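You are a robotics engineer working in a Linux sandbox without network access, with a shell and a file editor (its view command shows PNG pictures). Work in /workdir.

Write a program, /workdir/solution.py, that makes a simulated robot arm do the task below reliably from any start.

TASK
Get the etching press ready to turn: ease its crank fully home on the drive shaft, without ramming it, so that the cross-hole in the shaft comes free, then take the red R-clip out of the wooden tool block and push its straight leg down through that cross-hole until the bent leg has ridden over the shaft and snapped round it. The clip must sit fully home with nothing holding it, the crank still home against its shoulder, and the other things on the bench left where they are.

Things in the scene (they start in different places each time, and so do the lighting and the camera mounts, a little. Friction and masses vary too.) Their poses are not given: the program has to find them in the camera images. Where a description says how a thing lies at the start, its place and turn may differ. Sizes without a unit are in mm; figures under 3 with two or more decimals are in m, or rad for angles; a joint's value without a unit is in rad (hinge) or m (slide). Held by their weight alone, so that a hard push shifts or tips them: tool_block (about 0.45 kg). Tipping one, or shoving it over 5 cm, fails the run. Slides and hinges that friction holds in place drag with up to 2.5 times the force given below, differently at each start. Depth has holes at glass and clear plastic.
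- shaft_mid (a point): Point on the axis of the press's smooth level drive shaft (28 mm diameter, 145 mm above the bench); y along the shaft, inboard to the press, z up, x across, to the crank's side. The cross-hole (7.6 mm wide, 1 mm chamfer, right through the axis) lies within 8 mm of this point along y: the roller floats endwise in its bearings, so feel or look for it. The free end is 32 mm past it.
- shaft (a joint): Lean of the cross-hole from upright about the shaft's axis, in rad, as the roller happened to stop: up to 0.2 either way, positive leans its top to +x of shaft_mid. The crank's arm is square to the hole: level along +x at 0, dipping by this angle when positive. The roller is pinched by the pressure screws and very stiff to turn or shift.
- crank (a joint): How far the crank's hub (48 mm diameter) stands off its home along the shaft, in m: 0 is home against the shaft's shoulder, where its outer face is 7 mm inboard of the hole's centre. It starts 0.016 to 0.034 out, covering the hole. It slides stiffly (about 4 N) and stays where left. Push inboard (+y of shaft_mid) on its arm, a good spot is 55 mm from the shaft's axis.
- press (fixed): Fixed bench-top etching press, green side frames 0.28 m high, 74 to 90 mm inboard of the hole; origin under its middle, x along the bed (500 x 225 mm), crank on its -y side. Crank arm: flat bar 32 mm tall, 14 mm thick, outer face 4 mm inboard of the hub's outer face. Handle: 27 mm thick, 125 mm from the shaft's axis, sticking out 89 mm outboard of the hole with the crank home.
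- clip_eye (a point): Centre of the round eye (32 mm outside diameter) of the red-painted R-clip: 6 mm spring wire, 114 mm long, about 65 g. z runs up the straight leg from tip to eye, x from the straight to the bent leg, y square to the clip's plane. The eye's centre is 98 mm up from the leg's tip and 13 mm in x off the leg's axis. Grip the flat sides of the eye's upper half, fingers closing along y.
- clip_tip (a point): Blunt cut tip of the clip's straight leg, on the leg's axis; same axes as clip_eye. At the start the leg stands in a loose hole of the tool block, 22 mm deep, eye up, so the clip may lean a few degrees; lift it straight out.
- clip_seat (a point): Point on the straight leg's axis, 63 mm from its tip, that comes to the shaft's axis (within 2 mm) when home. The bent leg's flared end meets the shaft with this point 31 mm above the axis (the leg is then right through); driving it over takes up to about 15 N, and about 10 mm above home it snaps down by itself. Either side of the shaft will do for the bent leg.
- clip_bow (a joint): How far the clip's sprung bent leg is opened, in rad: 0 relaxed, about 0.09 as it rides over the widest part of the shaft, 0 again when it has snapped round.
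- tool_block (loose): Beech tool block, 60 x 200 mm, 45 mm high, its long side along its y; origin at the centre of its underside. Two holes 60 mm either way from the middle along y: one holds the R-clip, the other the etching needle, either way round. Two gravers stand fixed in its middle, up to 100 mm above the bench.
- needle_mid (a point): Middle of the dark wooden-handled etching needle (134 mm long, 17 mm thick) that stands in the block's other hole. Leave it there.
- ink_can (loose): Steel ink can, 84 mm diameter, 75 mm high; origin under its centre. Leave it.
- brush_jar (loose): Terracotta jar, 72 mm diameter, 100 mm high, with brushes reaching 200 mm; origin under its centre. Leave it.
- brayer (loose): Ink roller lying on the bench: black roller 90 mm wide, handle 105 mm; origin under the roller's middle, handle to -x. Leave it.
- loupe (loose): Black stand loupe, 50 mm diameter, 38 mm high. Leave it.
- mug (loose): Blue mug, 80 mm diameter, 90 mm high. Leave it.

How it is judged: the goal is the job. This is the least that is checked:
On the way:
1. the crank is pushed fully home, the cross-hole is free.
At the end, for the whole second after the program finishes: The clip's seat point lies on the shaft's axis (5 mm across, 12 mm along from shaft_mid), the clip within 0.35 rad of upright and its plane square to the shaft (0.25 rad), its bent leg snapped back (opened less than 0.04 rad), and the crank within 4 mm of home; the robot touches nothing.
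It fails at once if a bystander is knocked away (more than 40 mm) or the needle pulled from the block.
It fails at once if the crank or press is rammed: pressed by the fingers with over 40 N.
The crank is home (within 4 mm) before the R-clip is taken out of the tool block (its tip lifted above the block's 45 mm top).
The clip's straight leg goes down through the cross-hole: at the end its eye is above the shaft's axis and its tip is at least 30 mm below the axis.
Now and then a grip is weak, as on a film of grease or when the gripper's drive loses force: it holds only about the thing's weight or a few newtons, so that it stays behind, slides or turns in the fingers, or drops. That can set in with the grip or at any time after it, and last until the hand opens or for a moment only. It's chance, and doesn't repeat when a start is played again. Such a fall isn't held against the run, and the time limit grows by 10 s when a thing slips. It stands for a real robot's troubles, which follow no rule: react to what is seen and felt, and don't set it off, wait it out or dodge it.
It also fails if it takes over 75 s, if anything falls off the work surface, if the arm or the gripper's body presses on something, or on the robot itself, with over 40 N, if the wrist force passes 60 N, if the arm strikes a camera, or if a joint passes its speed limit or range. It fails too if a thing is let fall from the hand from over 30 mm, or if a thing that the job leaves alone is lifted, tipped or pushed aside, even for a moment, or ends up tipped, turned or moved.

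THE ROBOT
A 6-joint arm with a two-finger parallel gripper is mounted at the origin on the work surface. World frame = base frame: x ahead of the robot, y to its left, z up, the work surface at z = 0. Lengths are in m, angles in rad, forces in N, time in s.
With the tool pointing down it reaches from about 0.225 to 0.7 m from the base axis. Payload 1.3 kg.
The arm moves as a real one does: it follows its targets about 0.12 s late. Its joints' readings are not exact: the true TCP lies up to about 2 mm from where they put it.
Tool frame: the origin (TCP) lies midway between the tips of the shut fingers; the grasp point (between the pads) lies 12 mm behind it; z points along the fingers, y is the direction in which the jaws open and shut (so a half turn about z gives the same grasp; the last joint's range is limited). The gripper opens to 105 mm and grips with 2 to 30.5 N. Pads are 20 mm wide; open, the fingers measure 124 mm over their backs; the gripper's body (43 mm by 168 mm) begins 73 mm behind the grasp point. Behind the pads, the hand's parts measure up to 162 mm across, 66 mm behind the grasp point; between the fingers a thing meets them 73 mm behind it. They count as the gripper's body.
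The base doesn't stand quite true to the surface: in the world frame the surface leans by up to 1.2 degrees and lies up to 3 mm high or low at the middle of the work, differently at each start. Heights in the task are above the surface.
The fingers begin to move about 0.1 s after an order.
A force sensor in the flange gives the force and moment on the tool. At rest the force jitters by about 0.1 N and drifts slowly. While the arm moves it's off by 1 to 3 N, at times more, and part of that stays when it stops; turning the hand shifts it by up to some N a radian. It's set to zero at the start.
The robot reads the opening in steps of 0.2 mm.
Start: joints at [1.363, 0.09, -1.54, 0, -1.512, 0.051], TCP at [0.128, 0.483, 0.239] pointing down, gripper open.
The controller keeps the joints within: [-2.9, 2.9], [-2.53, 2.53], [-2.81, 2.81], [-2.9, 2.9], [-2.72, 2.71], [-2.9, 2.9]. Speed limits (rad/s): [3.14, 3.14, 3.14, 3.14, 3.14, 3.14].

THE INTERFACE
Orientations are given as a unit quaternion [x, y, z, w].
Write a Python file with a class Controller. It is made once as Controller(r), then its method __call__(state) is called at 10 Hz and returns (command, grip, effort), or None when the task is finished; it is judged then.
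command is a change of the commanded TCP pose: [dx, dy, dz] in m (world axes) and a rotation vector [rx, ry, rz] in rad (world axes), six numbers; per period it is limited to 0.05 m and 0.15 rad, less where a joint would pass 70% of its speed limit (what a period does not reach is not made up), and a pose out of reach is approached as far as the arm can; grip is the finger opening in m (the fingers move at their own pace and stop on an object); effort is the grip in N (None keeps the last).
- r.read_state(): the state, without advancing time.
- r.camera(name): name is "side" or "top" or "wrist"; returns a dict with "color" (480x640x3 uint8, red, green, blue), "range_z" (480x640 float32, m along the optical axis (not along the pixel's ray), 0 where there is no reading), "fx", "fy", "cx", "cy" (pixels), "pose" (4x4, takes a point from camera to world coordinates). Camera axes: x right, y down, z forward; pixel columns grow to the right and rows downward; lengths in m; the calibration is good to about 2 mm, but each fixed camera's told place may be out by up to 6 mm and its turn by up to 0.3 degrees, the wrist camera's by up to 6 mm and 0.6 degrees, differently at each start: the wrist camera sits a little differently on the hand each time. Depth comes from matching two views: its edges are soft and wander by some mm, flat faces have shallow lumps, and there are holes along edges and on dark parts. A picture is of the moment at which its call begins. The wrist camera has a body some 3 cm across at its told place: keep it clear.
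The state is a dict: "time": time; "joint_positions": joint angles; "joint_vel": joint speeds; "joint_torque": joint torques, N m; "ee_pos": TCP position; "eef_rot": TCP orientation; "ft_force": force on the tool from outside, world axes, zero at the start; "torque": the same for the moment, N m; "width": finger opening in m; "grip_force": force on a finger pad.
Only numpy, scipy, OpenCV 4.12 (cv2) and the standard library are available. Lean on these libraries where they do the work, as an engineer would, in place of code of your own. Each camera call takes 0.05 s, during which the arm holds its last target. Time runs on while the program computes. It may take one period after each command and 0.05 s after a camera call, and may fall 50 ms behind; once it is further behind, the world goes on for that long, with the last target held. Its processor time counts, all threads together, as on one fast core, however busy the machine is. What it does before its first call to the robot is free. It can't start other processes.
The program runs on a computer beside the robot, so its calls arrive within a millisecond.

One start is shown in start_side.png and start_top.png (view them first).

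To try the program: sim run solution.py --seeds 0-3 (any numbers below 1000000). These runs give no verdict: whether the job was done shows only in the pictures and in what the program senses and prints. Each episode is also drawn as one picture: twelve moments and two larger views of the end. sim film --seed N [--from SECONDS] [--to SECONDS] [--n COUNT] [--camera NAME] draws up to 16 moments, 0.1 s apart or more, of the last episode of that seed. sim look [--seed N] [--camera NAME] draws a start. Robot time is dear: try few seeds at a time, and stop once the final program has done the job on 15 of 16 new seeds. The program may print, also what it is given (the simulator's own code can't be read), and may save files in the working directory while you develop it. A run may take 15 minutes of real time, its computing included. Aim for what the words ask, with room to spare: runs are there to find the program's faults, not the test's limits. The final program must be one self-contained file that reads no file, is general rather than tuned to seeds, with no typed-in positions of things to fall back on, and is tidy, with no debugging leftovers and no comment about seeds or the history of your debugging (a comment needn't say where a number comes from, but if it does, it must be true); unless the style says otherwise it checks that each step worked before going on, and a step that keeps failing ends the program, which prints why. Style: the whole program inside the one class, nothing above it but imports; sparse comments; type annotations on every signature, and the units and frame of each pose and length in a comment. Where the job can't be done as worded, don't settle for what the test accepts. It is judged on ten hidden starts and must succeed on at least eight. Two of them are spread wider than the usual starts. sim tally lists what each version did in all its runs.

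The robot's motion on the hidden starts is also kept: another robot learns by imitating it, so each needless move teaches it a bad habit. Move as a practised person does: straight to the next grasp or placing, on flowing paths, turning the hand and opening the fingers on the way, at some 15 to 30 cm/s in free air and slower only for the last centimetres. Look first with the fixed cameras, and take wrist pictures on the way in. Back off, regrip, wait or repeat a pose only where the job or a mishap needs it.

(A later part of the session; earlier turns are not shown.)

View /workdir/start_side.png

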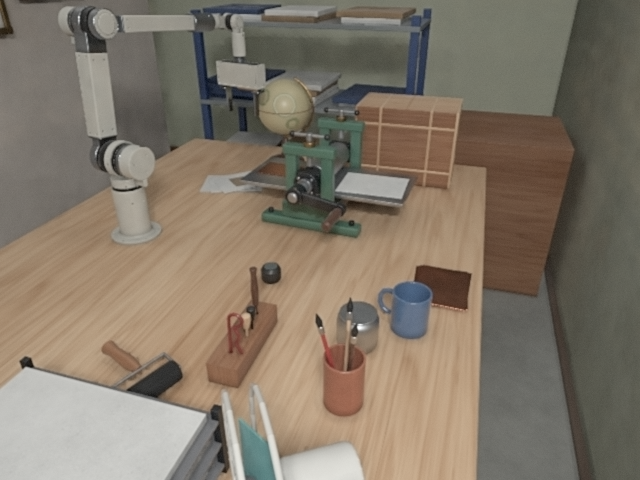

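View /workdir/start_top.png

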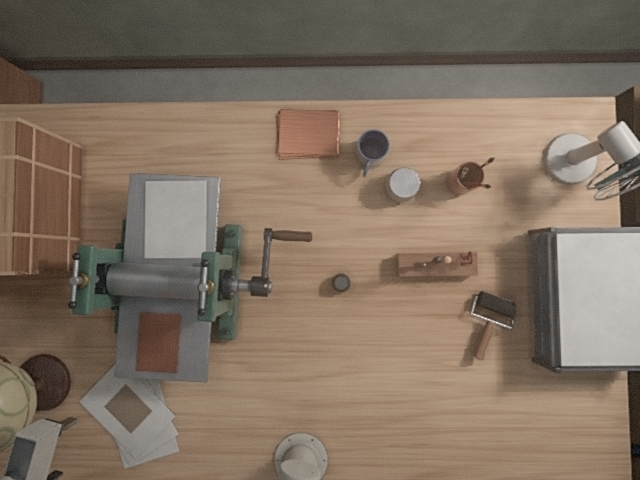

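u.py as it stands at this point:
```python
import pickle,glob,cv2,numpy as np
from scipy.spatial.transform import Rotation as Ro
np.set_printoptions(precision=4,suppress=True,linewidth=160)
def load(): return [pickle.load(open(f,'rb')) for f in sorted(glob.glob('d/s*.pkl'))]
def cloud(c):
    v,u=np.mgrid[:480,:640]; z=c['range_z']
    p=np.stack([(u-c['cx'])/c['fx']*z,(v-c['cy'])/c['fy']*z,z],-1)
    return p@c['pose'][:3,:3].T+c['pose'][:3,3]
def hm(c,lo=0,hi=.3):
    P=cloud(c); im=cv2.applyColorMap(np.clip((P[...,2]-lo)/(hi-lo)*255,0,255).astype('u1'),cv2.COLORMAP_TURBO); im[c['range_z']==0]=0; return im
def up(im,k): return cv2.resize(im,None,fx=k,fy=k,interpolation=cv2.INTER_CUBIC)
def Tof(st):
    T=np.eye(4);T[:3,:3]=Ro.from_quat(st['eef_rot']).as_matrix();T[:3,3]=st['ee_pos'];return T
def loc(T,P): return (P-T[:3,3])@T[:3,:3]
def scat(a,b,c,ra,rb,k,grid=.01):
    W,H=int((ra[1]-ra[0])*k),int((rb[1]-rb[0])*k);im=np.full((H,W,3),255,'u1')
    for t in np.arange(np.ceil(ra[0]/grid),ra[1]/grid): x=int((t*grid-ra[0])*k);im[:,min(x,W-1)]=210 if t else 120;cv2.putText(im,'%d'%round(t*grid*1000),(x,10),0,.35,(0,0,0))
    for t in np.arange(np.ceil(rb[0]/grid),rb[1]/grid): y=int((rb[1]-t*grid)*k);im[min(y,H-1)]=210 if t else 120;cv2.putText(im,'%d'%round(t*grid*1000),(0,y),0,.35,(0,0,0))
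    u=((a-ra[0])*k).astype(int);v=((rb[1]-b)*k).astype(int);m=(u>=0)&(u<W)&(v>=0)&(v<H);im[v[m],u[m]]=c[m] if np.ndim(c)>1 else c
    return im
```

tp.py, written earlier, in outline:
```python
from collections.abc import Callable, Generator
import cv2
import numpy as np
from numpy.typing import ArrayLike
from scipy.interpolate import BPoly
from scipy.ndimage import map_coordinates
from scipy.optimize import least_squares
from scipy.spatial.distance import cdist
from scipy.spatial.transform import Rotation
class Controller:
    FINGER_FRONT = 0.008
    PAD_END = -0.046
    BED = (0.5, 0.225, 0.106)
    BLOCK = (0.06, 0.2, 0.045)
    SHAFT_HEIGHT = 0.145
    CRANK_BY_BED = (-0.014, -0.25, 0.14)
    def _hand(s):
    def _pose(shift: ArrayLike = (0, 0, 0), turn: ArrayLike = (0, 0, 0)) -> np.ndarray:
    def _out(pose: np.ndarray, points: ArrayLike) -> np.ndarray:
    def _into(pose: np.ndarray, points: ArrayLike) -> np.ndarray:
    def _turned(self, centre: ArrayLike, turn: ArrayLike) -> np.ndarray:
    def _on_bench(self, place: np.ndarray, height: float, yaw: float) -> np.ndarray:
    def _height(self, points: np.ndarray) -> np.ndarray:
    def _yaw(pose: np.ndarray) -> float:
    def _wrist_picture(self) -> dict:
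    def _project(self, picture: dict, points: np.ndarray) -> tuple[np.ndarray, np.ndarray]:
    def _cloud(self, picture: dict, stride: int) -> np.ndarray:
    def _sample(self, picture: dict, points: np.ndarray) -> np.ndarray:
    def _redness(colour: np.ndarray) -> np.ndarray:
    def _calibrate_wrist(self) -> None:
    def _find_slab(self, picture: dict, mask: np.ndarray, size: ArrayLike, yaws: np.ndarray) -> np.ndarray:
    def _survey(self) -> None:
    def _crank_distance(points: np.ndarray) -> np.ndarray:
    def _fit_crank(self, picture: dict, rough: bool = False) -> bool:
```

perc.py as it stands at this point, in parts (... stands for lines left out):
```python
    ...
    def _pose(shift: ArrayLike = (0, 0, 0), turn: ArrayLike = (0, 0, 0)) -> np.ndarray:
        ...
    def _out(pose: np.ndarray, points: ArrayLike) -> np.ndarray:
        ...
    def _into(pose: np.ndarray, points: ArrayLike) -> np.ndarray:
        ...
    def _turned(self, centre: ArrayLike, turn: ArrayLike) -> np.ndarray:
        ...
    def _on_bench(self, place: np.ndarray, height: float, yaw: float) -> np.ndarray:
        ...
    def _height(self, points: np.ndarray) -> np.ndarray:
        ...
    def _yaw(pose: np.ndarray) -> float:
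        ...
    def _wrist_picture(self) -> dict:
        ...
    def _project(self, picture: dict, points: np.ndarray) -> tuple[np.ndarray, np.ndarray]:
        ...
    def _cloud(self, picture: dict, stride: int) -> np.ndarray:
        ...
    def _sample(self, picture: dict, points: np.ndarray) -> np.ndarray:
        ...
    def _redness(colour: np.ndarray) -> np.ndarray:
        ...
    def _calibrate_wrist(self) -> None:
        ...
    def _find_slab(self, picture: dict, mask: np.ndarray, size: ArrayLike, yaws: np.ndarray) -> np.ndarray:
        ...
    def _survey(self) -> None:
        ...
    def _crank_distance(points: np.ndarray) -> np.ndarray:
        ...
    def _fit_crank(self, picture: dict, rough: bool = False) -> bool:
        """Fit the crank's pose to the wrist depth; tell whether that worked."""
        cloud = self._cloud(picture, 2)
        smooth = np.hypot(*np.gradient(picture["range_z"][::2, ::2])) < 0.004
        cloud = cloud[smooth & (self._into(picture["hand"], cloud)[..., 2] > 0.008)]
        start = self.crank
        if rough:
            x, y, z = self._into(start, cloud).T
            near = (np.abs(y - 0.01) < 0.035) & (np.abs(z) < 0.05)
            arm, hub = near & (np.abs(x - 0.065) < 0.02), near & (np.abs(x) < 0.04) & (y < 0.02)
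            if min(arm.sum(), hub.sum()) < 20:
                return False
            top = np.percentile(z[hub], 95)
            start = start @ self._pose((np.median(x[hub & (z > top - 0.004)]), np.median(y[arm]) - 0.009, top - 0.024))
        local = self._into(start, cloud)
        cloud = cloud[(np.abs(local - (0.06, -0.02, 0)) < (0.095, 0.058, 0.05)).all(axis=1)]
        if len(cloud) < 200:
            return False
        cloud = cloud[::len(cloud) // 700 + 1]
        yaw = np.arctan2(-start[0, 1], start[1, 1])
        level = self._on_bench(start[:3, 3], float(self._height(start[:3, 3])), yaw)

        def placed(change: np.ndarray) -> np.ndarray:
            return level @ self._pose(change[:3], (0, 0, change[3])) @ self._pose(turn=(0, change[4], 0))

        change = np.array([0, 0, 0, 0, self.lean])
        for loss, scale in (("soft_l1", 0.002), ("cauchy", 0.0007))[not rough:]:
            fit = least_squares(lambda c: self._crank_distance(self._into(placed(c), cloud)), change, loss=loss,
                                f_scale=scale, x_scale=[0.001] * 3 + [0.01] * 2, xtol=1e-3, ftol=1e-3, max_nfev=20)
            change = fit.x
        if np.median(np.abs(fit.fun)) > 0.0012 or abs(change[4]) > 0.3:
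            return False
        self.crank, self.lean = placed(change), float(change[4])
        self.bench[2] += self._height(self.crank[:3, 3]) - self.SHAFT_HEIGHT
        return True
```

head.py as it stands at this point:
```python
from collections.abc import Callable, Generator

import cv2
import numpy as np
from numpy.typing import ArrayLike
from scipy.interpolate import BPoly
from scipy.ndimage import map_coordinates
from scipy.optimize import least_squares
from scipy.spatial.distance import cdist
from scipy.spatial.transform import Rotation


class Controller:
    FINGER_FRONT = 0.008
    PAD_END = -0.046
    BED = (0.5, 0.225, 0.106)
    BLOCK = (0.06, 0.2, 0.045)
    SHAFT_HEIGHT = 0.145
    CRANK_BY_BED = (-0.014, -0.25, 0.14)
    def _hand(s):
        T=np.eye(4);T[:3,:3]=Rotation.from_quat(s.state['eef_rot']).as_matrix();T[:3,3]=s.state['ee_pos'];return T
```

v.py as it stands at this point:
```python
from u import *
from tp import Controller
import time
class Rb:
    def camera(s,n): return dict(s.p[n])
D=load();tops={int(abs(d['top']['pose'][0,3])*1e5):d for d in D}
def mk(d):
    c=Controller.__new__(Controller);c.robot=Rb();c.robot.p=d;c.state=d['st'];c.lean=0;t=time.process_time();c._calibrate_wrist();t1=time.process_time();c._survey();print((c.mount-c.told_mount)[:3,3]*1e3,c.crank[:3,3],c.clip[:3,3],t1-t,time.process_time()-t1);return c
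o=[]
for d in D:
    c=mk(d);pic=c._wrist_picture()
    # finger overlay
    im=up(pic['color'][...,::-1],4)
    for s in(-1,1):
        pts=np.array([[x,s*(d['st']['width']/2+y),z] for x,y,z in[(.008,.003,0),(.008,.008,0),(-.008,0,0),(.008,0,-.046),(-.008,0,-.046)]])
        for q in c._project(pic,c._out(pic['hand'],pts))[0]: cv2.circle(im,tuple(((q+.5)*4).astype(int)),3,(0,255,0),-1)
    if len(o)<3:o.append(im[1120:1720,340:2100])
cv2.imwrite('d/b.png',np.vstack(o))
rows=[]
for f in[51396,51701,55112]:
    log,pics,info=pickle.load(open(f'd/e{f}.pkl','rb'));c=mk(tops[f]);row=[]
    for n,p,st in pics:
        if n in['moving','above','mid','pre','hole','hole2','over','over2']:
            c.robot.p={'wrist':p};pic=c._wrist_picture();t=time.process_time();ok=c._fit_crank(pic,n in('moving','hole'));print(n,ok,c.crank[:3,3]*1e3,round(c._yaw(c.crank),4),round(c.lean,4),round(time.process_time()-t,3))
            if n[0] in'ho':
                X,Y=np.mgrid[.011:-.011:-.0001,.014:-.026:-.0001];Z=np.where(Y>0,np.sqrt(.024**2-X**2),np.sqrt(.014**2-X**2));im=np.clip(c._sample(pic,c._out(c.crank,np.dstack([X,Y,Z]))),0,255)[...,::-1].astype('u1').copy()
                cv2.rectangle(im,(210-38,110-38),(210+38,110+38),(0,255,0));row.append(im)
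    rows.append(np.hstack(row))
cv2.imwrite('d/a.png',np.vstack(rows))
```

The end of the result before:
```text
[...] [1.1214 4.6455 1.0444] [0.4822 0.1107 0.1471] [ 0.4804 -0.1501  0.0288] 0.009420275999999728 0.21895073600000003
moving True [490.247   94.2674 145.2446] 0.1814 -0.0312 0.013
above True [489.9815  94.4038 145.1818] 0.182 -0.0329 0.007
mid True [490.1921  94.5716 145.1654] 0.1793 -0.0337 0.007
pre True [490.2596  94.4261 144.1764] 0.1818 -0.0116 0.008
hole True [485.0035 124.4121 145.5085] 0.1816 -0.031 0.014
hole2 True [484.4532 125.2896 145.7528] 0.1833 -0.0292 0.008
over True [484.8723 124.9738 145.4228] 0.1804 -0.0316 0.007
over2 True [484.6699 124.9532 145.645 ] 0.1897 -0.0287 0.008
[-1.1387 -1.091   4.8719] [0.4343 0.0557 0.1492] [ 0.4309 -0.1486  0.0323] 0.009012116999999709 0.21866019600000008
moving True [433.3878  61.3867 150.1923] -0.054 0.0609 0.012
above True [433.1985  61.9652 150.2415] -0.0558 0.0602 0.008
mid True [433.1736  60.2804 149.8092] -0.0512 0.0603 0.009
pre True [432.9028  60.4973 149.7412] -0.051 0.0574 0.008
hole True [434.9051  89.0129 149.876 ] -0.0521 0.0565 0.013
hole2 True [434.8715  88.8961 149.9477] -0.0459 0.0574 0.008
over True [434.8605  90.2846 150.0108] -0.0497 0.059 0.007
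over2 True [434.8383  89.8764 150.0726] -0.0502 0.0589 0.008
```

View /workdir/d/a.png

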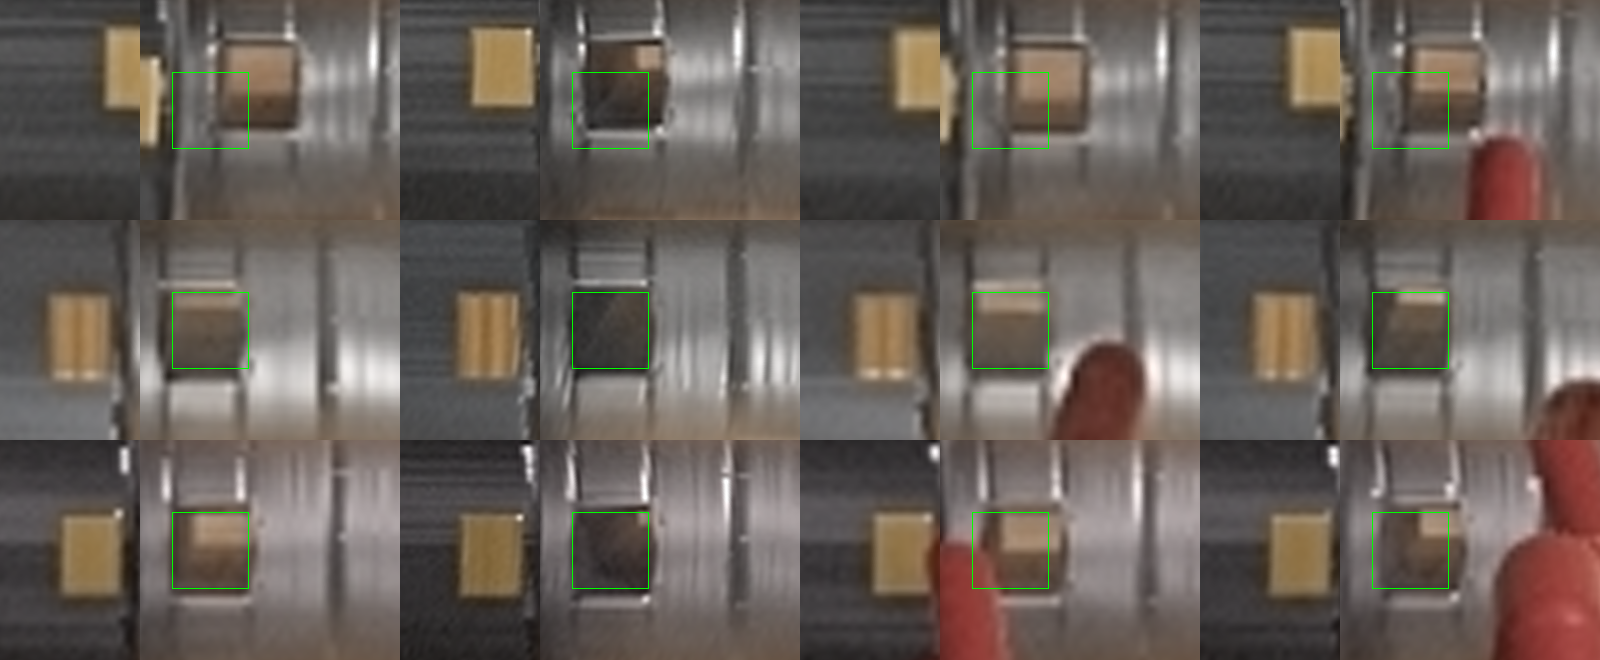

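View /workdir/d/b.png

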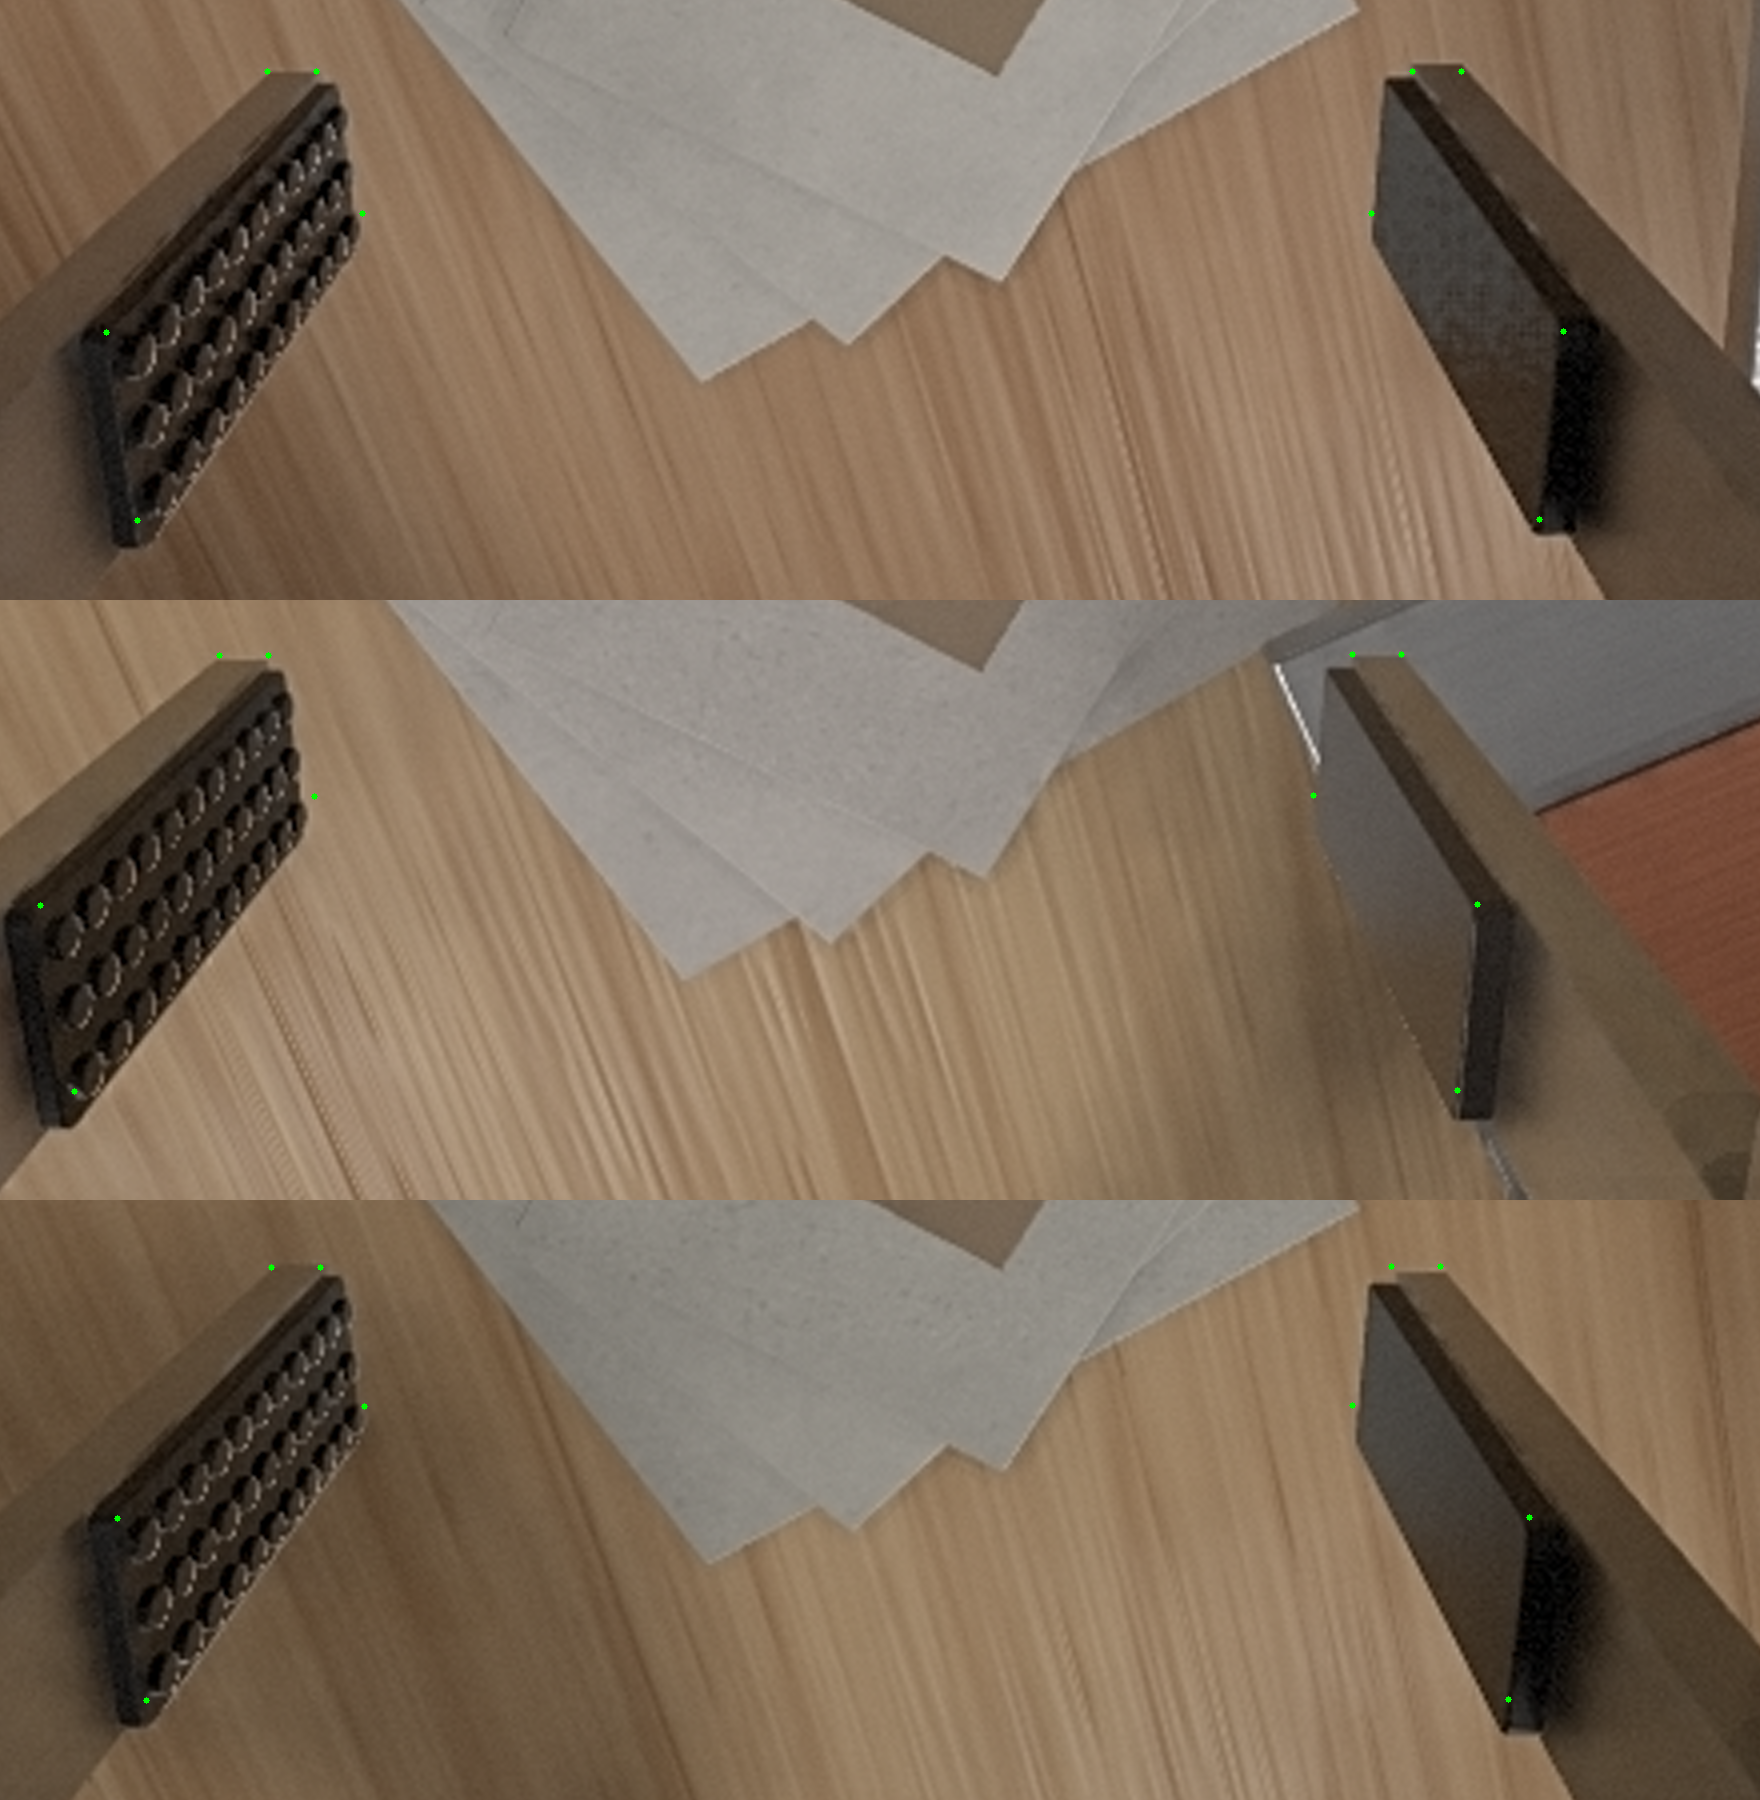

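```bash
cd /workdir; python3 - <<'E'
s=open('perc.py').read()
s=s.replace("""            start = start @ self._pose((np.median(x[hub & (z > top - 0.004)]), np.median(y[arm]) - 0.009, top - 0.024))
""","""            across = np.median(x[hub & (z > top - 0.004)])
            lean += (top - 0.008 - np.percentile(z[arm], 80)) / (0.065 - across)
            start = start @ self._pose((across, np.median(y[arm]) - 0.009, top - 0.024), (0, lean - self.lean, 0))
""").replace("        start = self.crank\n","        start, lean = self.crank, self.lean\n").replace("[0, 0, 0, 0, self.lean]","[0, 0, 0, 0, lean]")
s=s.replace('''        self.bench[2] += self._height(self.crank[:3, 3]) - self.SHAFT_HEIGHT
        return True
''','''        self.bench[2] += self._height(self.crank[:3, 3]) - self.SHAFT_HEIGHT
        return True

    def _fit_key(self, picture: dict) -> bool:
        """Depth edges wander, so settle the crank's place by the brass key on its hub."""
        cell = 0.0002
        x, y = np.mgrid[-50:51, -50:51] * cell
        colour = self._sample(picture, self._out(self.crank, np.dstack([x, y, 0 * x]) + self.KEY))
        brass = np.clip(colour[..., 1] - colour[..., 2], 0, None)
        score = cv2.blur(brass, (33, 41))[25:-25, 25:-25]
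        _, best, _, (column, row) = cv2.minMaxLoc(score)
        if best < 8 or not (0 < row < 50 and 0 < column < 50):
            return False
        self.crank = self.crank @ self._pose(((row - 25) * cell, (column - 25) * cell, 0))
        return True

    def _bare_shaft(self, picture: dict) -> float:
        """Length (m) of shaft seen standing out of the hub."""
        y = np.arange(-0.05, -0.014, 0.0005)
        pixels, depth = self._project(picture, self._out(self.crank, np.c_[0 * y, y, 0 * y + 0.014]))
        seen = map_coordinates(picture["range_z"], pixels.T[::-1], order=0)
        return float(-y[np.abs(seen - depth) < 0.006].min(initial=0))

    # ---------------------------------------------------------------- clip

    def _paint(self, picture: dict, pixels: np.ndarray, margin: int) -> tuple[np.ndarray, np.ndarray]:
        """Redness above the background in a window round the pixels, and the window's corner pixel."""
        low = np.clip(pixels.min(axis=0) - margin, 0, (620, 460)).astype(int)
        high = np.clip(pixels.max(axis=0) + margin, low + 20, (640, 480)).astype(int)
        red = cv2.GaussianBlur(self._redness(picture["color"][low[1]:high[1], low[0]:high[0]]), (0, 0), 0.8)
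        return cv2.morphologyEx(red, cv2.MORPH_TOPHAT, cv2.getStructuringElement(cv2.MORPH_ELLIPSE, (33, 33))), low

    def _spot_clip(self, picture: dict, guesses: list[np.ndarray], shown: np.ndarray, reach: int) -> np.ndarray:
        """The guessed world pose that best matches the picture after a level shift of up to reach pixels."""
        wires = [self._project(picture, self._out(guess, self.wire[shown])) for guess in guesses]
        paint, corner = self._paint(picture, np.vstack([pixels for pixels, _ in wires]), reach + 20)
        paint = np.minimum(paint, 0.15)
        found = []
        for index, (pixels, depth) in enumerate(wires):
            radius = self.WIRE_RADIUS * picture["fx"] / depth.mean()
            low = np.floor(pixels.min(axis=0) - radius - 4)
            shape = np.ceil(pixels.max(axis=0) + radius + 4 - low).astype(int)[::-1]
            line = np.ones(shape, np.uint8)
            line[tuple(np.round(pixels - low).astype(int).T[::-1])] = 0
            outside = cv2.distanceTransform(line, cv2.DIST_L2, 3) - radius
            kernel = np.where(outside < 3, np.clip(-outside, -1, 1), 0)
            kernel[outside < 3] -= kernel[outside < 3].mean()
            score = cv2.filter2D(paint, -1, kernel / np.linalg.norm(kernel), anchor=(0, 0), borderType=cv2.BORDER_CONSTANT)
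            _, best, _, at = cv2.minMaxLoc(score)
            found.append((best, index, *(pixels.mean(axis=0) + corner + at - low)))
        _, index, column, row = max(found)
        middle = self._out(guesses[index], self.wire[shown].mean(axis=0))
        ray = picture["pose"][:3, :3] @ ((column - picture["cx"]) / picture["fx"], (row - picture["cy"]) / picture["fy"], 1)
        eye = picture["pose"][:3, 3]
        return self._pose(eye + ray * (middle[2] - eye[2]) / ray[2] - middle) @ guesses[index]

    def _outline(self, picture: dict, guess: np.ndarray) -> dict:
        """Outline of the red paint round a guessed world pose of the clip, and pixel distances from it."""
        paint, corner = self._paint(picture, self._project(picture, self._out(guess, self.wire))[0], 35)
        excess = paint - np.maximum(0.045, 0.42 * cv2.dilate(paint, np.ones((9, 9))))
        mask = (cv2.resize(excess, None, fx=3, fy=3) > 0).astype(np.uint8)
        contours = [c[::5, 0] for c in cv2.findContours(mask, cv2.RETR_EXTERNAL, cv2.CHAIN_APPROX_NONE)[0] if len(c) > 45]
        edge = (np.vstack([np.zeros((0, 2)), *contours]) - 1) / 3 + corner
        field = (cv2.distanceTransform(1 - mask, cv2.DIST_L2, 5) - cv2.distanceTransform(mask, cv2.DIST_L2, 5)) / 3
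        return {**picture, "edge": edge, "field": np.minimum(field, 50), "corner": corner}

    def _clear_of_fingers(self, picture: dict, pixels: np.ndarray) -> np.ndarray:
        """Which pixels of a wrist picture show neither the fingers nor the shade between shut ones."""
        half = self.state["width"] / 2
        tips = [(self.FINGER_FRONT + 0.001, -half, 0), (self.FINGER_FRONT + 0.001, half, 0)]  # tool frame, m
        (left, row), (right, _) = self._project(picture, self._out(picture["hand"], tips))[0]
        return (pixels[:, 1] < row) | ((half > 0.01) & (pixels[:, 0] > left + 6) & (pixels[:, 0] < right - 6))

    def _fit_clip(self, views: list[dict], guess: np.ndarray, shown: np.ndarray, slack: ArrayLike) -> np.ndarray | None:
        """World pose of the clip from outlines and depth, or None if it is not there.

        slack is the guess's uncertainty: three shifts (m) and three turns (rad) about the grip, clip frame.
        """
        def placed(change: np.ndarray) -> np.ndarray:
            return guess @ self._pose(change[:3] * slack[:3]) @ self._turned(self.GRIP, change[3:6] * slack[3:])

        def discs(view: dict, pose: np.ndarray, swell: float) -> tuple[np.ndarray, np.ndarray, np.ndarray]:
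            pixels, depth = self._project(view, self._out(pose, self.wire))
            return pixels, depth, self.WIRE_RADIUS * view["fx"] / depth + swell

        def outside(view: dict, pixels: np.ndarray) -> np.ndarray:
            at = ((pixels - view["corner"]) * 3 + 1).T[::-1]
            return map_coordinates(view["field"], at, order=1, mode="nearest", output=float)

        def pair(view: dict, change: np.ndarray, gate: float) -> tuple:
            pixels, depth, radii = discs(view, placed(change), change[6] / 2)
            usable = shown & self._clear_of_fingers(view, pixels)
            edge = view["edge"][self._clear_of_fingers(view, view["edge"] + (0, 1))]
            gaps = cdist(edge, pixels) - radii
            owner = gaps.argmin(axis=1)
            near = (np.abs(gaps.min(axis=1, initial=99)) < gate) & shown[owner]
            blurred = ((cdist(pixels, pixels) < 2 * radii + 2) & (depth[:, None] - depth > 0.015)).any(axis=1)
            seen = map_coordinates(view["range_z"], pixels.T[::-1], order=0) + 0.002
            ranged = usable & ~blurred & (np.abs(seen - depth) < 0.02)
            return view, edge[near], usable, ranged, seen[ranged]

        def misfit(change: np.ndarray, pairs: list[tuple]) -> np.ndarray:
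            pose, parts = placed(change), [np.repeat(change, 9) / 3]
            for view, edge, usable, ranged, seen in pairs:
                pixels, depth, radii = discs(view, pose, change[6] / 2)
                parts += [(cdist(edge, pixels) - radii).min(axis=1),
                          np.maximum(outside(view, pixels[usable]) + radii[usable] - 1, 0) / 2,
                          (seen - depth[ranged]) / 0.004]
            return np.concatenate(parts)

        change = np.zeros(7)
        for gate in (7.0, 2.5):  # pixels
            pairs = [pair(view, change, gate) for view in views]
            change = least_squares(misfit, change, loss="soft_l1", f_scale=0.6, ftol=3e-3, max_nfev=8, args=(pairs,)).x
        view, edge, usable, _, _ = pairs[-1]
        painted = outside(view, discs(view, placed(change), 0)[0][usable]) < 0.5
        self.dbg = (len(edge), painted.mean(), pairs, change)
        return placed(change) if len(edge) > 25 and painted.sum() > 0.75 * len(painted) else None
''')
open('perc.py','w').write(s)
s=open('head.py').read()
s=s.replace("FINGER_FRONT = 0.008","""FINGER_FRONT = 0.0093
    KEY = (0, 0.0053, 0.0248)
    WIRE_RADIUS = 0.003
    GRIP = (0.012, 0, 0.108)
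    WIRE = ((0, 5), (0, 98), (1.4, 103.9), (5.2, 108.4), (10.7, 110.8), (16.4, 110.5), (21.8, 107.6), (25.2, 102.5), (26, 98), (23.8, 90.7),
            (18, 86), (8.5, 81.8), (16.2, 70.8), (17.8, 62.4), (16.2, 54.2), (11.6, 49.8), (11.6, 46.8), (14.7, 37.9), (21.6, 26.1))
    def mkwire(self):
        corners = np.insert(np.array(self.WIRE) / 1000, 1, 0, axis=1)
        self.wire = np.vstack([np.linspace(a, b, int(np.linalg.norm(b - a) / 0.0016) + 1, endpoint=False) for a, b in zip(corners, corners[1:])] + [corners[-1]])""")
open('head.py','w').write(s)
E
cat head.py perc.py > tp.py; cat > v.py <<'E'
from u import *
from tp import Controller
from scipy.spatial.distance import cdist
import time
class Rb:
    def camera(s,n): return dict(s.p[n])
D=load();tops={int(abs(d['top']['pose'][0,3])*1e5):d for d in D}
def mk(d):
    c=Controller.__new__(Controller);c.mkwire();c.robot=Rb();c.robot.p=d;c.state=d['st'];c.lean=0;c._calibrate_wrist();c._survey();return c
ang=np.arange(24)*np.pi/12;dirs=np.c_[np.cos(ang),np.sin(ang)]
def draw(c,v,T,n):
    q,z=c._project(v,c._out(T,c.wire));r=.003*v['fx']/z;E=(q[:,None]+r[:,None,None]*dirs).reshape(-1,2);E=E[(cdist(E,q)-r).min(1)>-.03]
    u0,v0=np.clip((q.max(0)+q.min(0))/2-60,0,[520,360]).astype(int);im=up(v['color'][v0:v0+120,u0:u0+120,::-1],3)
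    for e in (E-[u0,v0]+.5)*3: cv2.circle(im,tuple(e.astype(int)),0,(0,255,0),-1)
    for e in (v['edge']-[u0,v0]+.5)*3: cv2.circle(im,tuple(e.astype(int)),0,(255,255,0),-1)
    cv2.putText(im,n,(5,20),0,.7,(0,255,255),2);return im
def show(T): return np.r_[T[:3,3]*1e3,Ro.from_matrix(T[:3,:3]).as_euler('ZYX',degrees=True)].round(1)
rows=[];r2=[]
for f in[51396,51701,55112]:
    log,pics,info=pickle.load(open(f'd/e{f}.pkl','rb'));c=mk(tops[f]);row=[];views=[];row2=[]
    for n,p,st in pics:
        c.robot.p={'wrist':p};pic=c._wrist_picture();c.state=st;t=time.process_time()
        if n in['moving','above','mid','pre','hole','hole2','over','over2']:
            ok=c._fit_crank(pic,n in('moving','hole'));a=c.crank[:3,3].copy();k=c._fit_key(pic);print(n,ok,k,a*1e3,c.crank[:3,3]*1e3,round(c._yaw(c.crank),4),round(c.lean,4),c._bare_shaft(pic),round(time.process_time()-t,3))
            if n[0] in'ho':
                X,Y=np.mgrid[.011:-.011:-.0001,.014:-.026:-.0001];Z=np.where(Y>0,.0248,np.sqrt(.014**2-X**2));im=np.clip(c._sample(pic,c._out(c.crank,np.dstack([X,Y,Z]))),0,255)[...,::-1].astype('u1').copy()
                cv2.rectangle(im,(210-38,110-38),(210+38,110+38),(0,255,0));row.append(im)
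        t=time.process_time()
        if n in['c0','c1','c2','c3']:
            sh=(c.wire[:,2]>.027)|(c.wire[:,0]>.005)
            if n=='c0':
                c.clip[2,3]+=.023-c._height(c.clip[:3,3]);c.clip=c._spot_clip(pic,[c.clip@c._pose(turn=(0,0,a)) for a in np.arange(24)*np.pi/12],sh,25);print('spot',show(c.clip),time.process_time()-t)
            v=c._outline(pic,c.clip);views=views[:1]+[v];T=c._fit_clip(views,c.clip,sh,np.array([.005,.005,.003,.08,.08,.2]));print(n,show(T) if T is not None else None,c._out(T,c.GRIP)*1e3,c.dbg[:2],c.dbg[3][6],time.process_time()-t);c.clip=T;row2.append(draw(c,v,T,n))
        if n=='grip': held=np.linalg.inv(pic['hand'])@c.clip;print('pre',show(c._pose(turn=(np.pi,0,0))@held))
        if n in['lift','over','over2']:
            sh=c.wire[:,2]>-1;g=pic['hand']@held
            if n=='lift':
                gp=c._out(held,c.GRIP);gp[1]=0;R=c._pose(turn=(np.pi,0,0))@c._pose(turn=(0,Ro.from_matrix((c._pose(turn=(np.pi,0,0))@held)[:3,:3]).as_euler('ZYX')[1],0));R[:3,3]=gp-R[:3,:3]@c.GRIP;g=pic['hand']@R
            v=c._outline(pic,g);T=c._fit_clip([v],g,sh,np.array([.002,.001,.004,.05,.1,.1]))
            if T is not None: held=np.linalg.inv(pic['hand'])@T
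            print(n,T is not None,show(c._pose(turn=(np.pi,0,0))@held),c.dbg[:2],c.dbg[3][6],c.dbg[2][0][3].sum(),time.process_time()-t)
            if n!='over':row2.append(draw(c,v,pic['hand']@held,n))
    rows.append(np.hstack(row));r2.append(np.hstack(row2))
cv2.imwrite('d/a.png',np.vstack(rows));cv2.imwrite('d/b.png',np.vstack(r2))
E
OMP_NUM_THREADS=1 python3 v.py
```

View /workdir/d/a.png

View /workdir/d/b.png

```text
moving True True [464.012  102.0817 147.747 ] [463.5293 100.5433 147.7619] -0.1794 0.1672 -0.0 0.013
above True True [463.9058  99.8779 147.469 ] [463.4768 100.7744 147.5801] -0.189 0.1649 -0.0 0.008
mid True True [463.9186 100.7541 147.7889] [463.1091  99.6877 147.8753] -0.1897 0.1638 -0.0 0.008
pre True True [463.401   99.6839 147.7362] [460.2152 105.1589 148.481 ] -0.184 0.1594 -0.0 0.008
hole True True [469.8823 131.1615 148.1697] [473.7398 125.7471 148.2231] -0.1877 -0.0276 0.03649999999999999 0.015
hole2 True False [468.6946 127.7604 148.5009] [468.6946 127.7604 148.5009] -0.186 -0.025 0.039999999999999994 0.01
spot [ 444.3 -253.    21.8   43.1   -0.4    0.6] 0.04368779300000003
c0 [ 442.7 -252.9   23.7   44.9    1.5    1.1] [ 454.6249 -243.8487  131.2857] (122, np.float64(1.0)) -1.0166526541322702 0.06062412699999997
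c1 [ 442.7 -253.5   23.3   44.5    1.6    1. ] [ 454.6792 -244.4186  130.9495] (85, np.float64(1.0)) -1.3120647885856829 0.01875797400000001
c2 [ 442.7 -253.8   23.2   43.3    1.5    0.7] [ 454.3949 -244.6603  130.8033] (100, np.float64(1.0)) -1.570479253261194 0.018303393000000057
c3 [ 442.9 -254.    23.    43.4    1.2    0.8] [ 454.1744 -245.2873  130.7739] (157, np.float64(0.9848484848484849)) -2.039445117531676 0.02906141899999992
pre [-21.5  -2.3 -95.6  14.8   1.3   0.8]
lift True [-21.6  -0.7 -94.5  -1.5   1.4  -0. ] (45, np.float64(1.0)) -1.6254464809413616 10 0.018046483999999974
over True True [470.1131 131.5473 148.0049] [473.7327 125.9709 148.0522] -0.1884 -0.0278 0.03699999999999999 0.01
over True [-22.2  -0.7 -95.4  -1.2   1.5  -0.1] (45, np.float64(1.0)) -0.8656358402804897 7 0.015430403999999953
over2 True False [469.647  131.3457 148.0844] [469.647  131.3457 148.0844] -0.1902 -0.0255 0.040999999999999995 0.011
over2 True [-21.9  -0.7 -95.   -1.3   1.3  -0.1] (46, np.float64(1.0)) -0.7541429629322587 7 0.0112244130000001
moving True True [491.5247  94.5073 145.2504] [491.2919  94.6679 145.2491] 0.1814 -0.0312 -0.0 0.013
above True True [491.1982  94.4293 145.3246] [491.322   94.859  145.3307] 0.183 -0.0313 -0.0 0.008
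mid True False [491.2277  94.8829 145.4324] [491.2277  94.8829 145.4324] 0.1792 -0.0325 -0.0 0.008
pre True False [491.54    94.6509 144.1798] [491.54    94.6509 144.1798] 0.1818 -0.0115 -0.0 0.009
hole True True [485.8597 127.061  145.5617] [485.7912 125.2184 145.5414] 0.1814 -0.0311 0.03599999999999999 0.012
hole2 True True [485.8435 125.7355 145.7755] [485.7562 125.1092 145.768 ] 0.1831 -0.0302 0.03699999999999999 0.008
spot [ 483.8 -161.7   22.5  -15.     1.1    0. ] 0.043340162999999876
c0 [ 483.  -159.3   25.   -11.2    2.7    0.3] [ 499.5774 -163.1253  132.3474] (184, np.float64(1.0)) -0.7566142955659575 0.06523990499999988
c1 [ 482.5 -159.9   25.3  -10.     2.9    0.1] [ 499.6321 -163.2336  132.5559] (156, np.float64(1.0)) -0.9817914253140105 0.02328735100000001
c2 [ 481.7 -161.1   24.8   -8.9    3.2   -0.1] [ 499.4671 -163.6568  131.9539] (90, np.float64(0.8712121212121212)) -1.1146748329896274 0.019693372000000098
c3 [ 482.  -160.8   24.8   -8.     3.     0.2] [ 499.4509 -163.6681  131.996 ] (120, np.float64(0.9621212121212122)) -1.1955260313187461 0.01894258300000007
pre [ -3.4 -13.1 -92.3  -8.    3.2   0.2]
lift True [-15.9   1.2 -82.3 -20.8  10.2  -4.5] (32, np.float64(1.0)) -0.47584999482802903 15 0.018705733000000002
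over True True [486.0274 125.6911 145.4593] [485.7051 125.2263 145.4506] 0.179 -0.0305 0.03649999999999999 0.009
over True [-16.8   2.5 -84.1 -22.1  10.7  -4.2] (46, np.float64(1.0)) 2.721287399695503 14 0.013546743000000028
over2 True True [485.735  125.4902 145.655 ] [485.773  125.2939 145.6533] 0.1913 -0.0293 0.030499999999999985 0.009
over2 True [-16.3   4.7 -85.4 -26.   10.5  -4. ] (55, np.float64(1.0)) 2.201991111936079 14 0.016428093999999893
moving True True [434.671   61.5216 150.2154] [434.4127  60.3329 150.2318] -0.0493 0.061 -0.0 0.012
above True True [434.5998  61.149  150.2155] [434.36    60.3601 150.2313] -0.051 0.0603 -0.0 0.008
mid True True [434.484   60.2288 149.6215] [434.4445  59.4298 149.6224] -0.0495 0.0577 -0.0 0.008
pre True False [434.179   60.3983 149.6681] [434.179   60.3983 149.6681] -0.0505 0.0564 -0.0 0.01
hole True True [436.2034  88.9462 149.8771] [435.9834  88.5572 149.8917] -0.0521 0.0565 0.03599999999999999 0.014
hole2 True True [436.0857  88.99   149.9169] [435.8481  88.2005 149.9322] -0.0481 0.0581 0.03799999999999999 0.008
spot [ 433.6 -146.5   28.1   -5.1    0.8   -0.1] 0.044700552999999976
c0 [ 431.9 -146.2   29.7   -0.4    2.8    0.7] [ 449.2348 -147.533   136.9278] (91, np.float64(1.0)) -1.147067899327745 0.059610967000000015
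c1 [ 431.5 -146.9   28.6   -0.1    2.9    0.7] [ 448.8808 -148.1903  135.8139] (82, np.float64(1.0)) -1.367861074420539 0.01936736299999975
c2 [ 431.1 -147.1   28.5   -1.     2.7    0.4] [ 448.2619 -148.145   135.7719] (109, np.float64(1.0)) -1.3583148616766128 0.01850033299999998
c3 [ 431.1 -147.2   28.2   -1.6    2.6    0.3] [ 448.0044 -148.29    135.5155] (142, np.float64(0.9772727272727273)) -1.6090861401394707 0.02522360999999984
pre [ -4.2   5.2 -91.4  18.5   2.6   0.4]
lift True [ -4.1  11.5 -90.6   8.3   1.    7.1] (28, np.float64(1.0)) -1.7123243626271132 13 0.017760553000000012
over True True [435.9524  88.3839 149.9009] [435.9615  88.5837 149.9007] -0.0457 0.0579 0.03799999999999999 0.008
over True [ -3.    9.9 -89.3  13.9   2.1   6.3] (78, np.float64(1.0)) -1.1630506549124378 20 0.019492931999999907
over2 True True [436.479   89.9288 150.    ] [435.7828  88.3689 150.0454] -0.0619 0.0577 0.03599999999999999 0.008
over2 True [ -3.2  10.  -89.7  14.1   2.2   6.4] (80, np.float64(1.0)) -1.3098925559238646 19 0.015293214000000166
```

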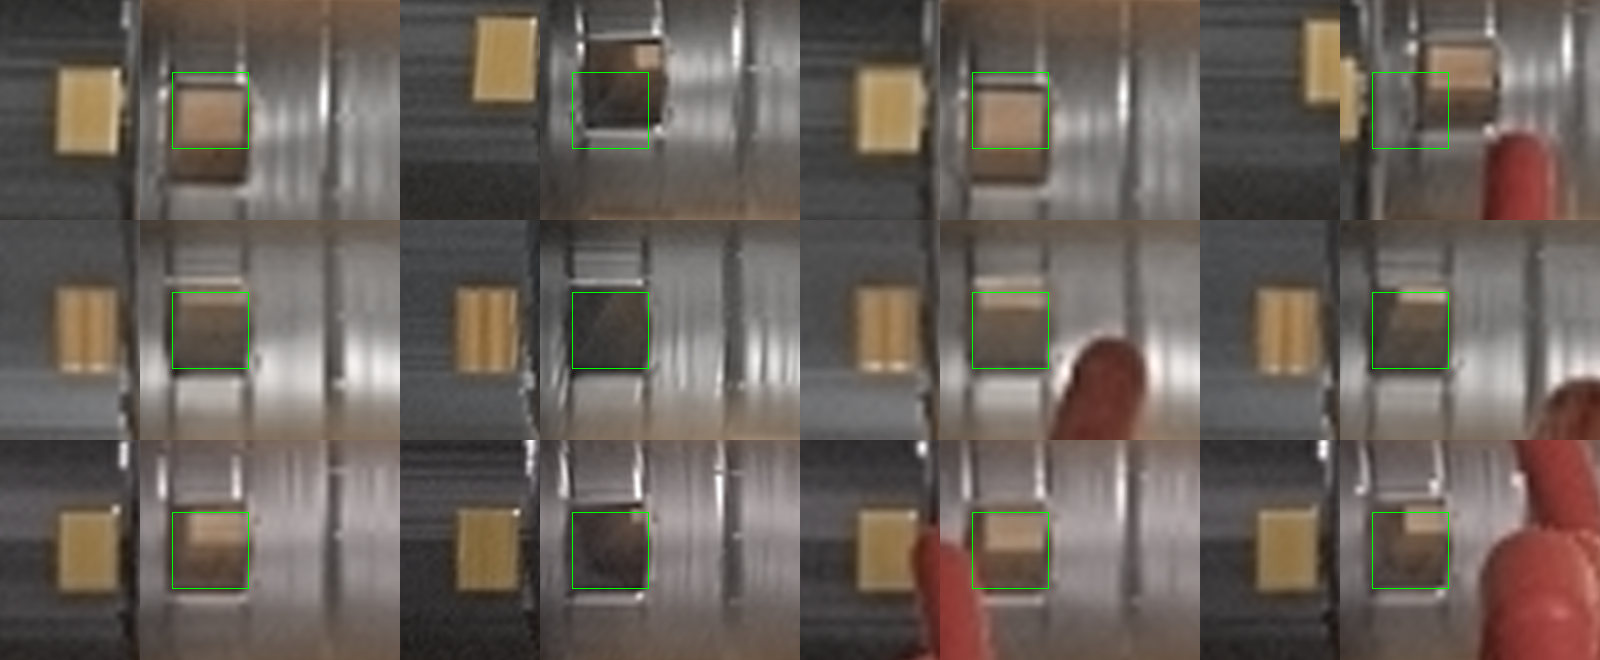

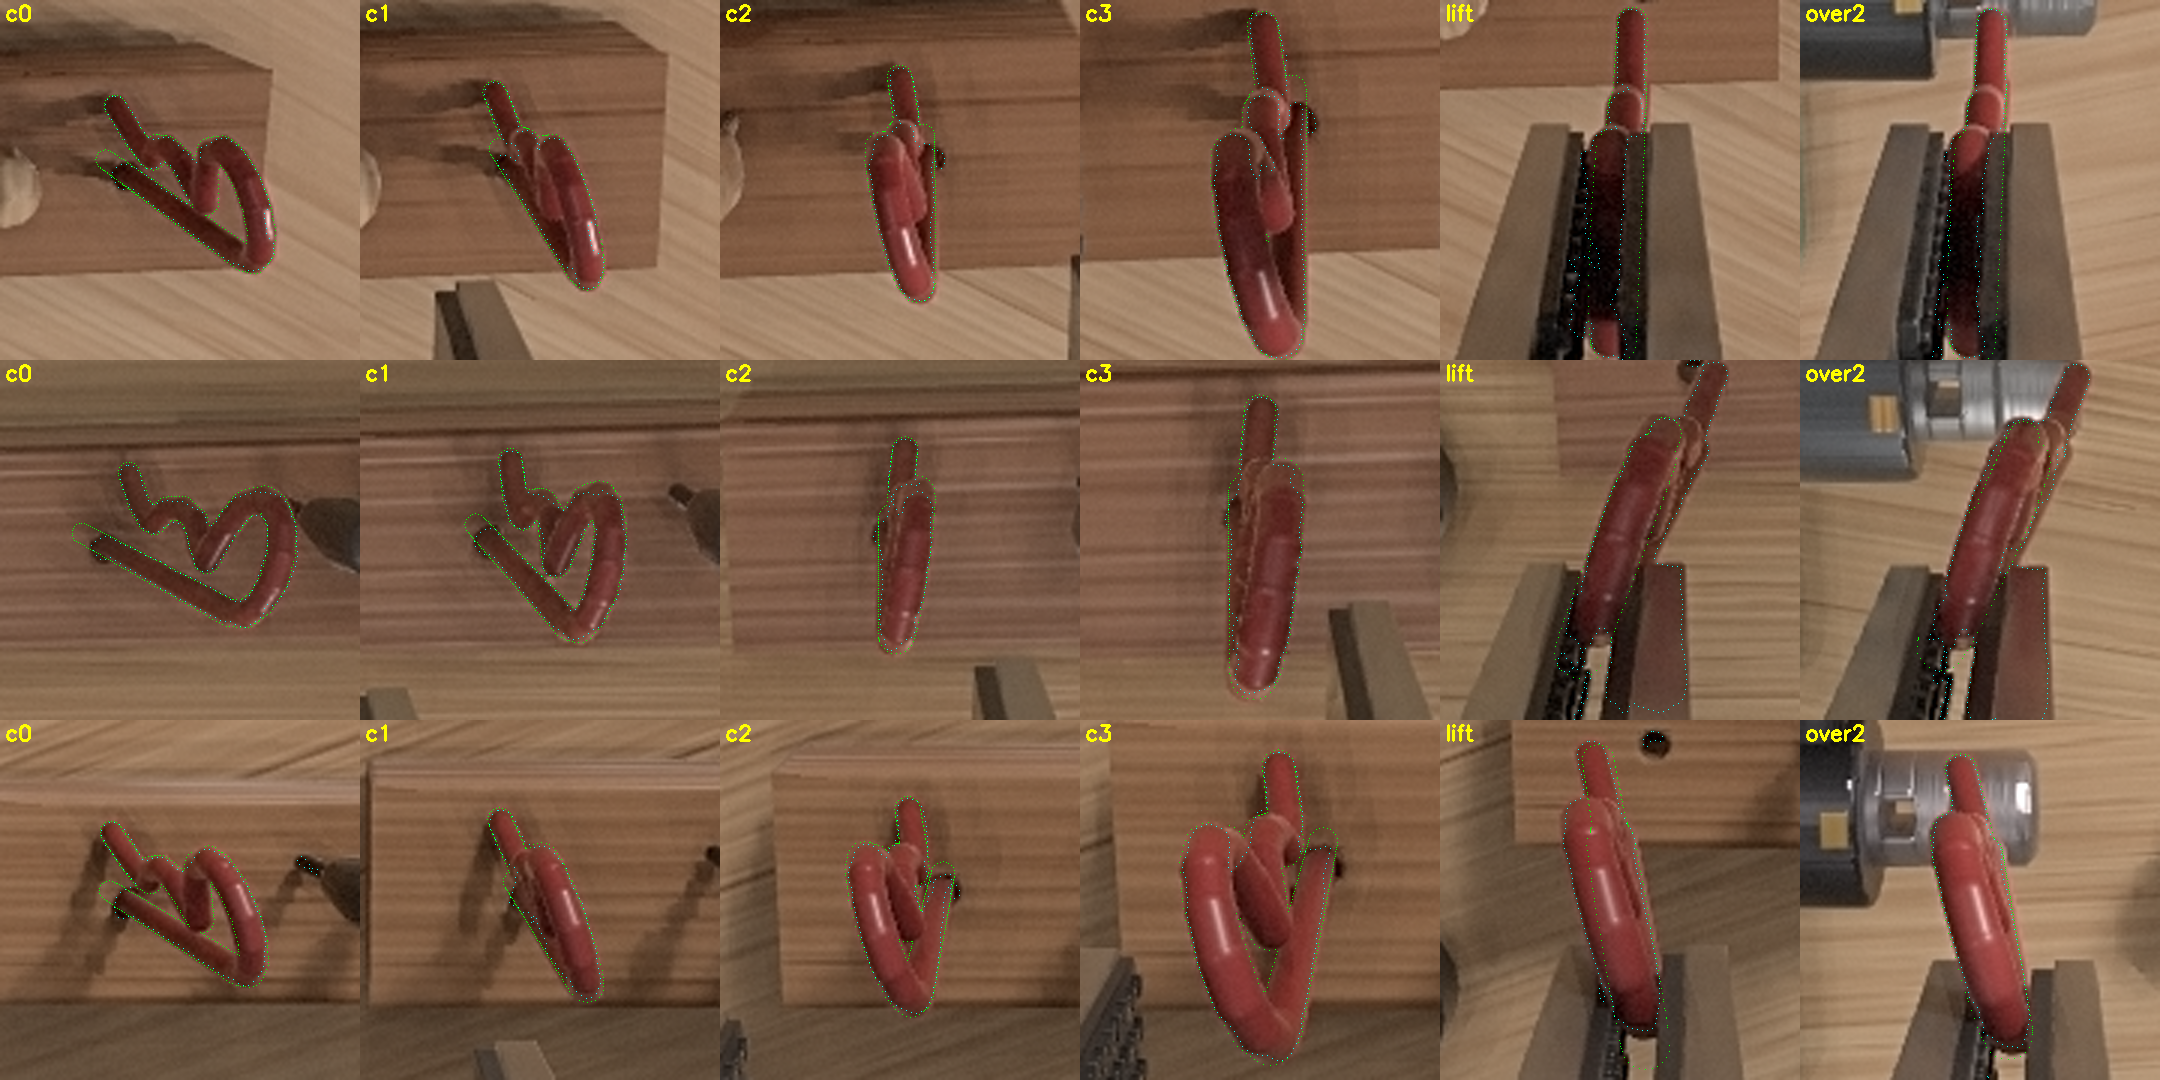

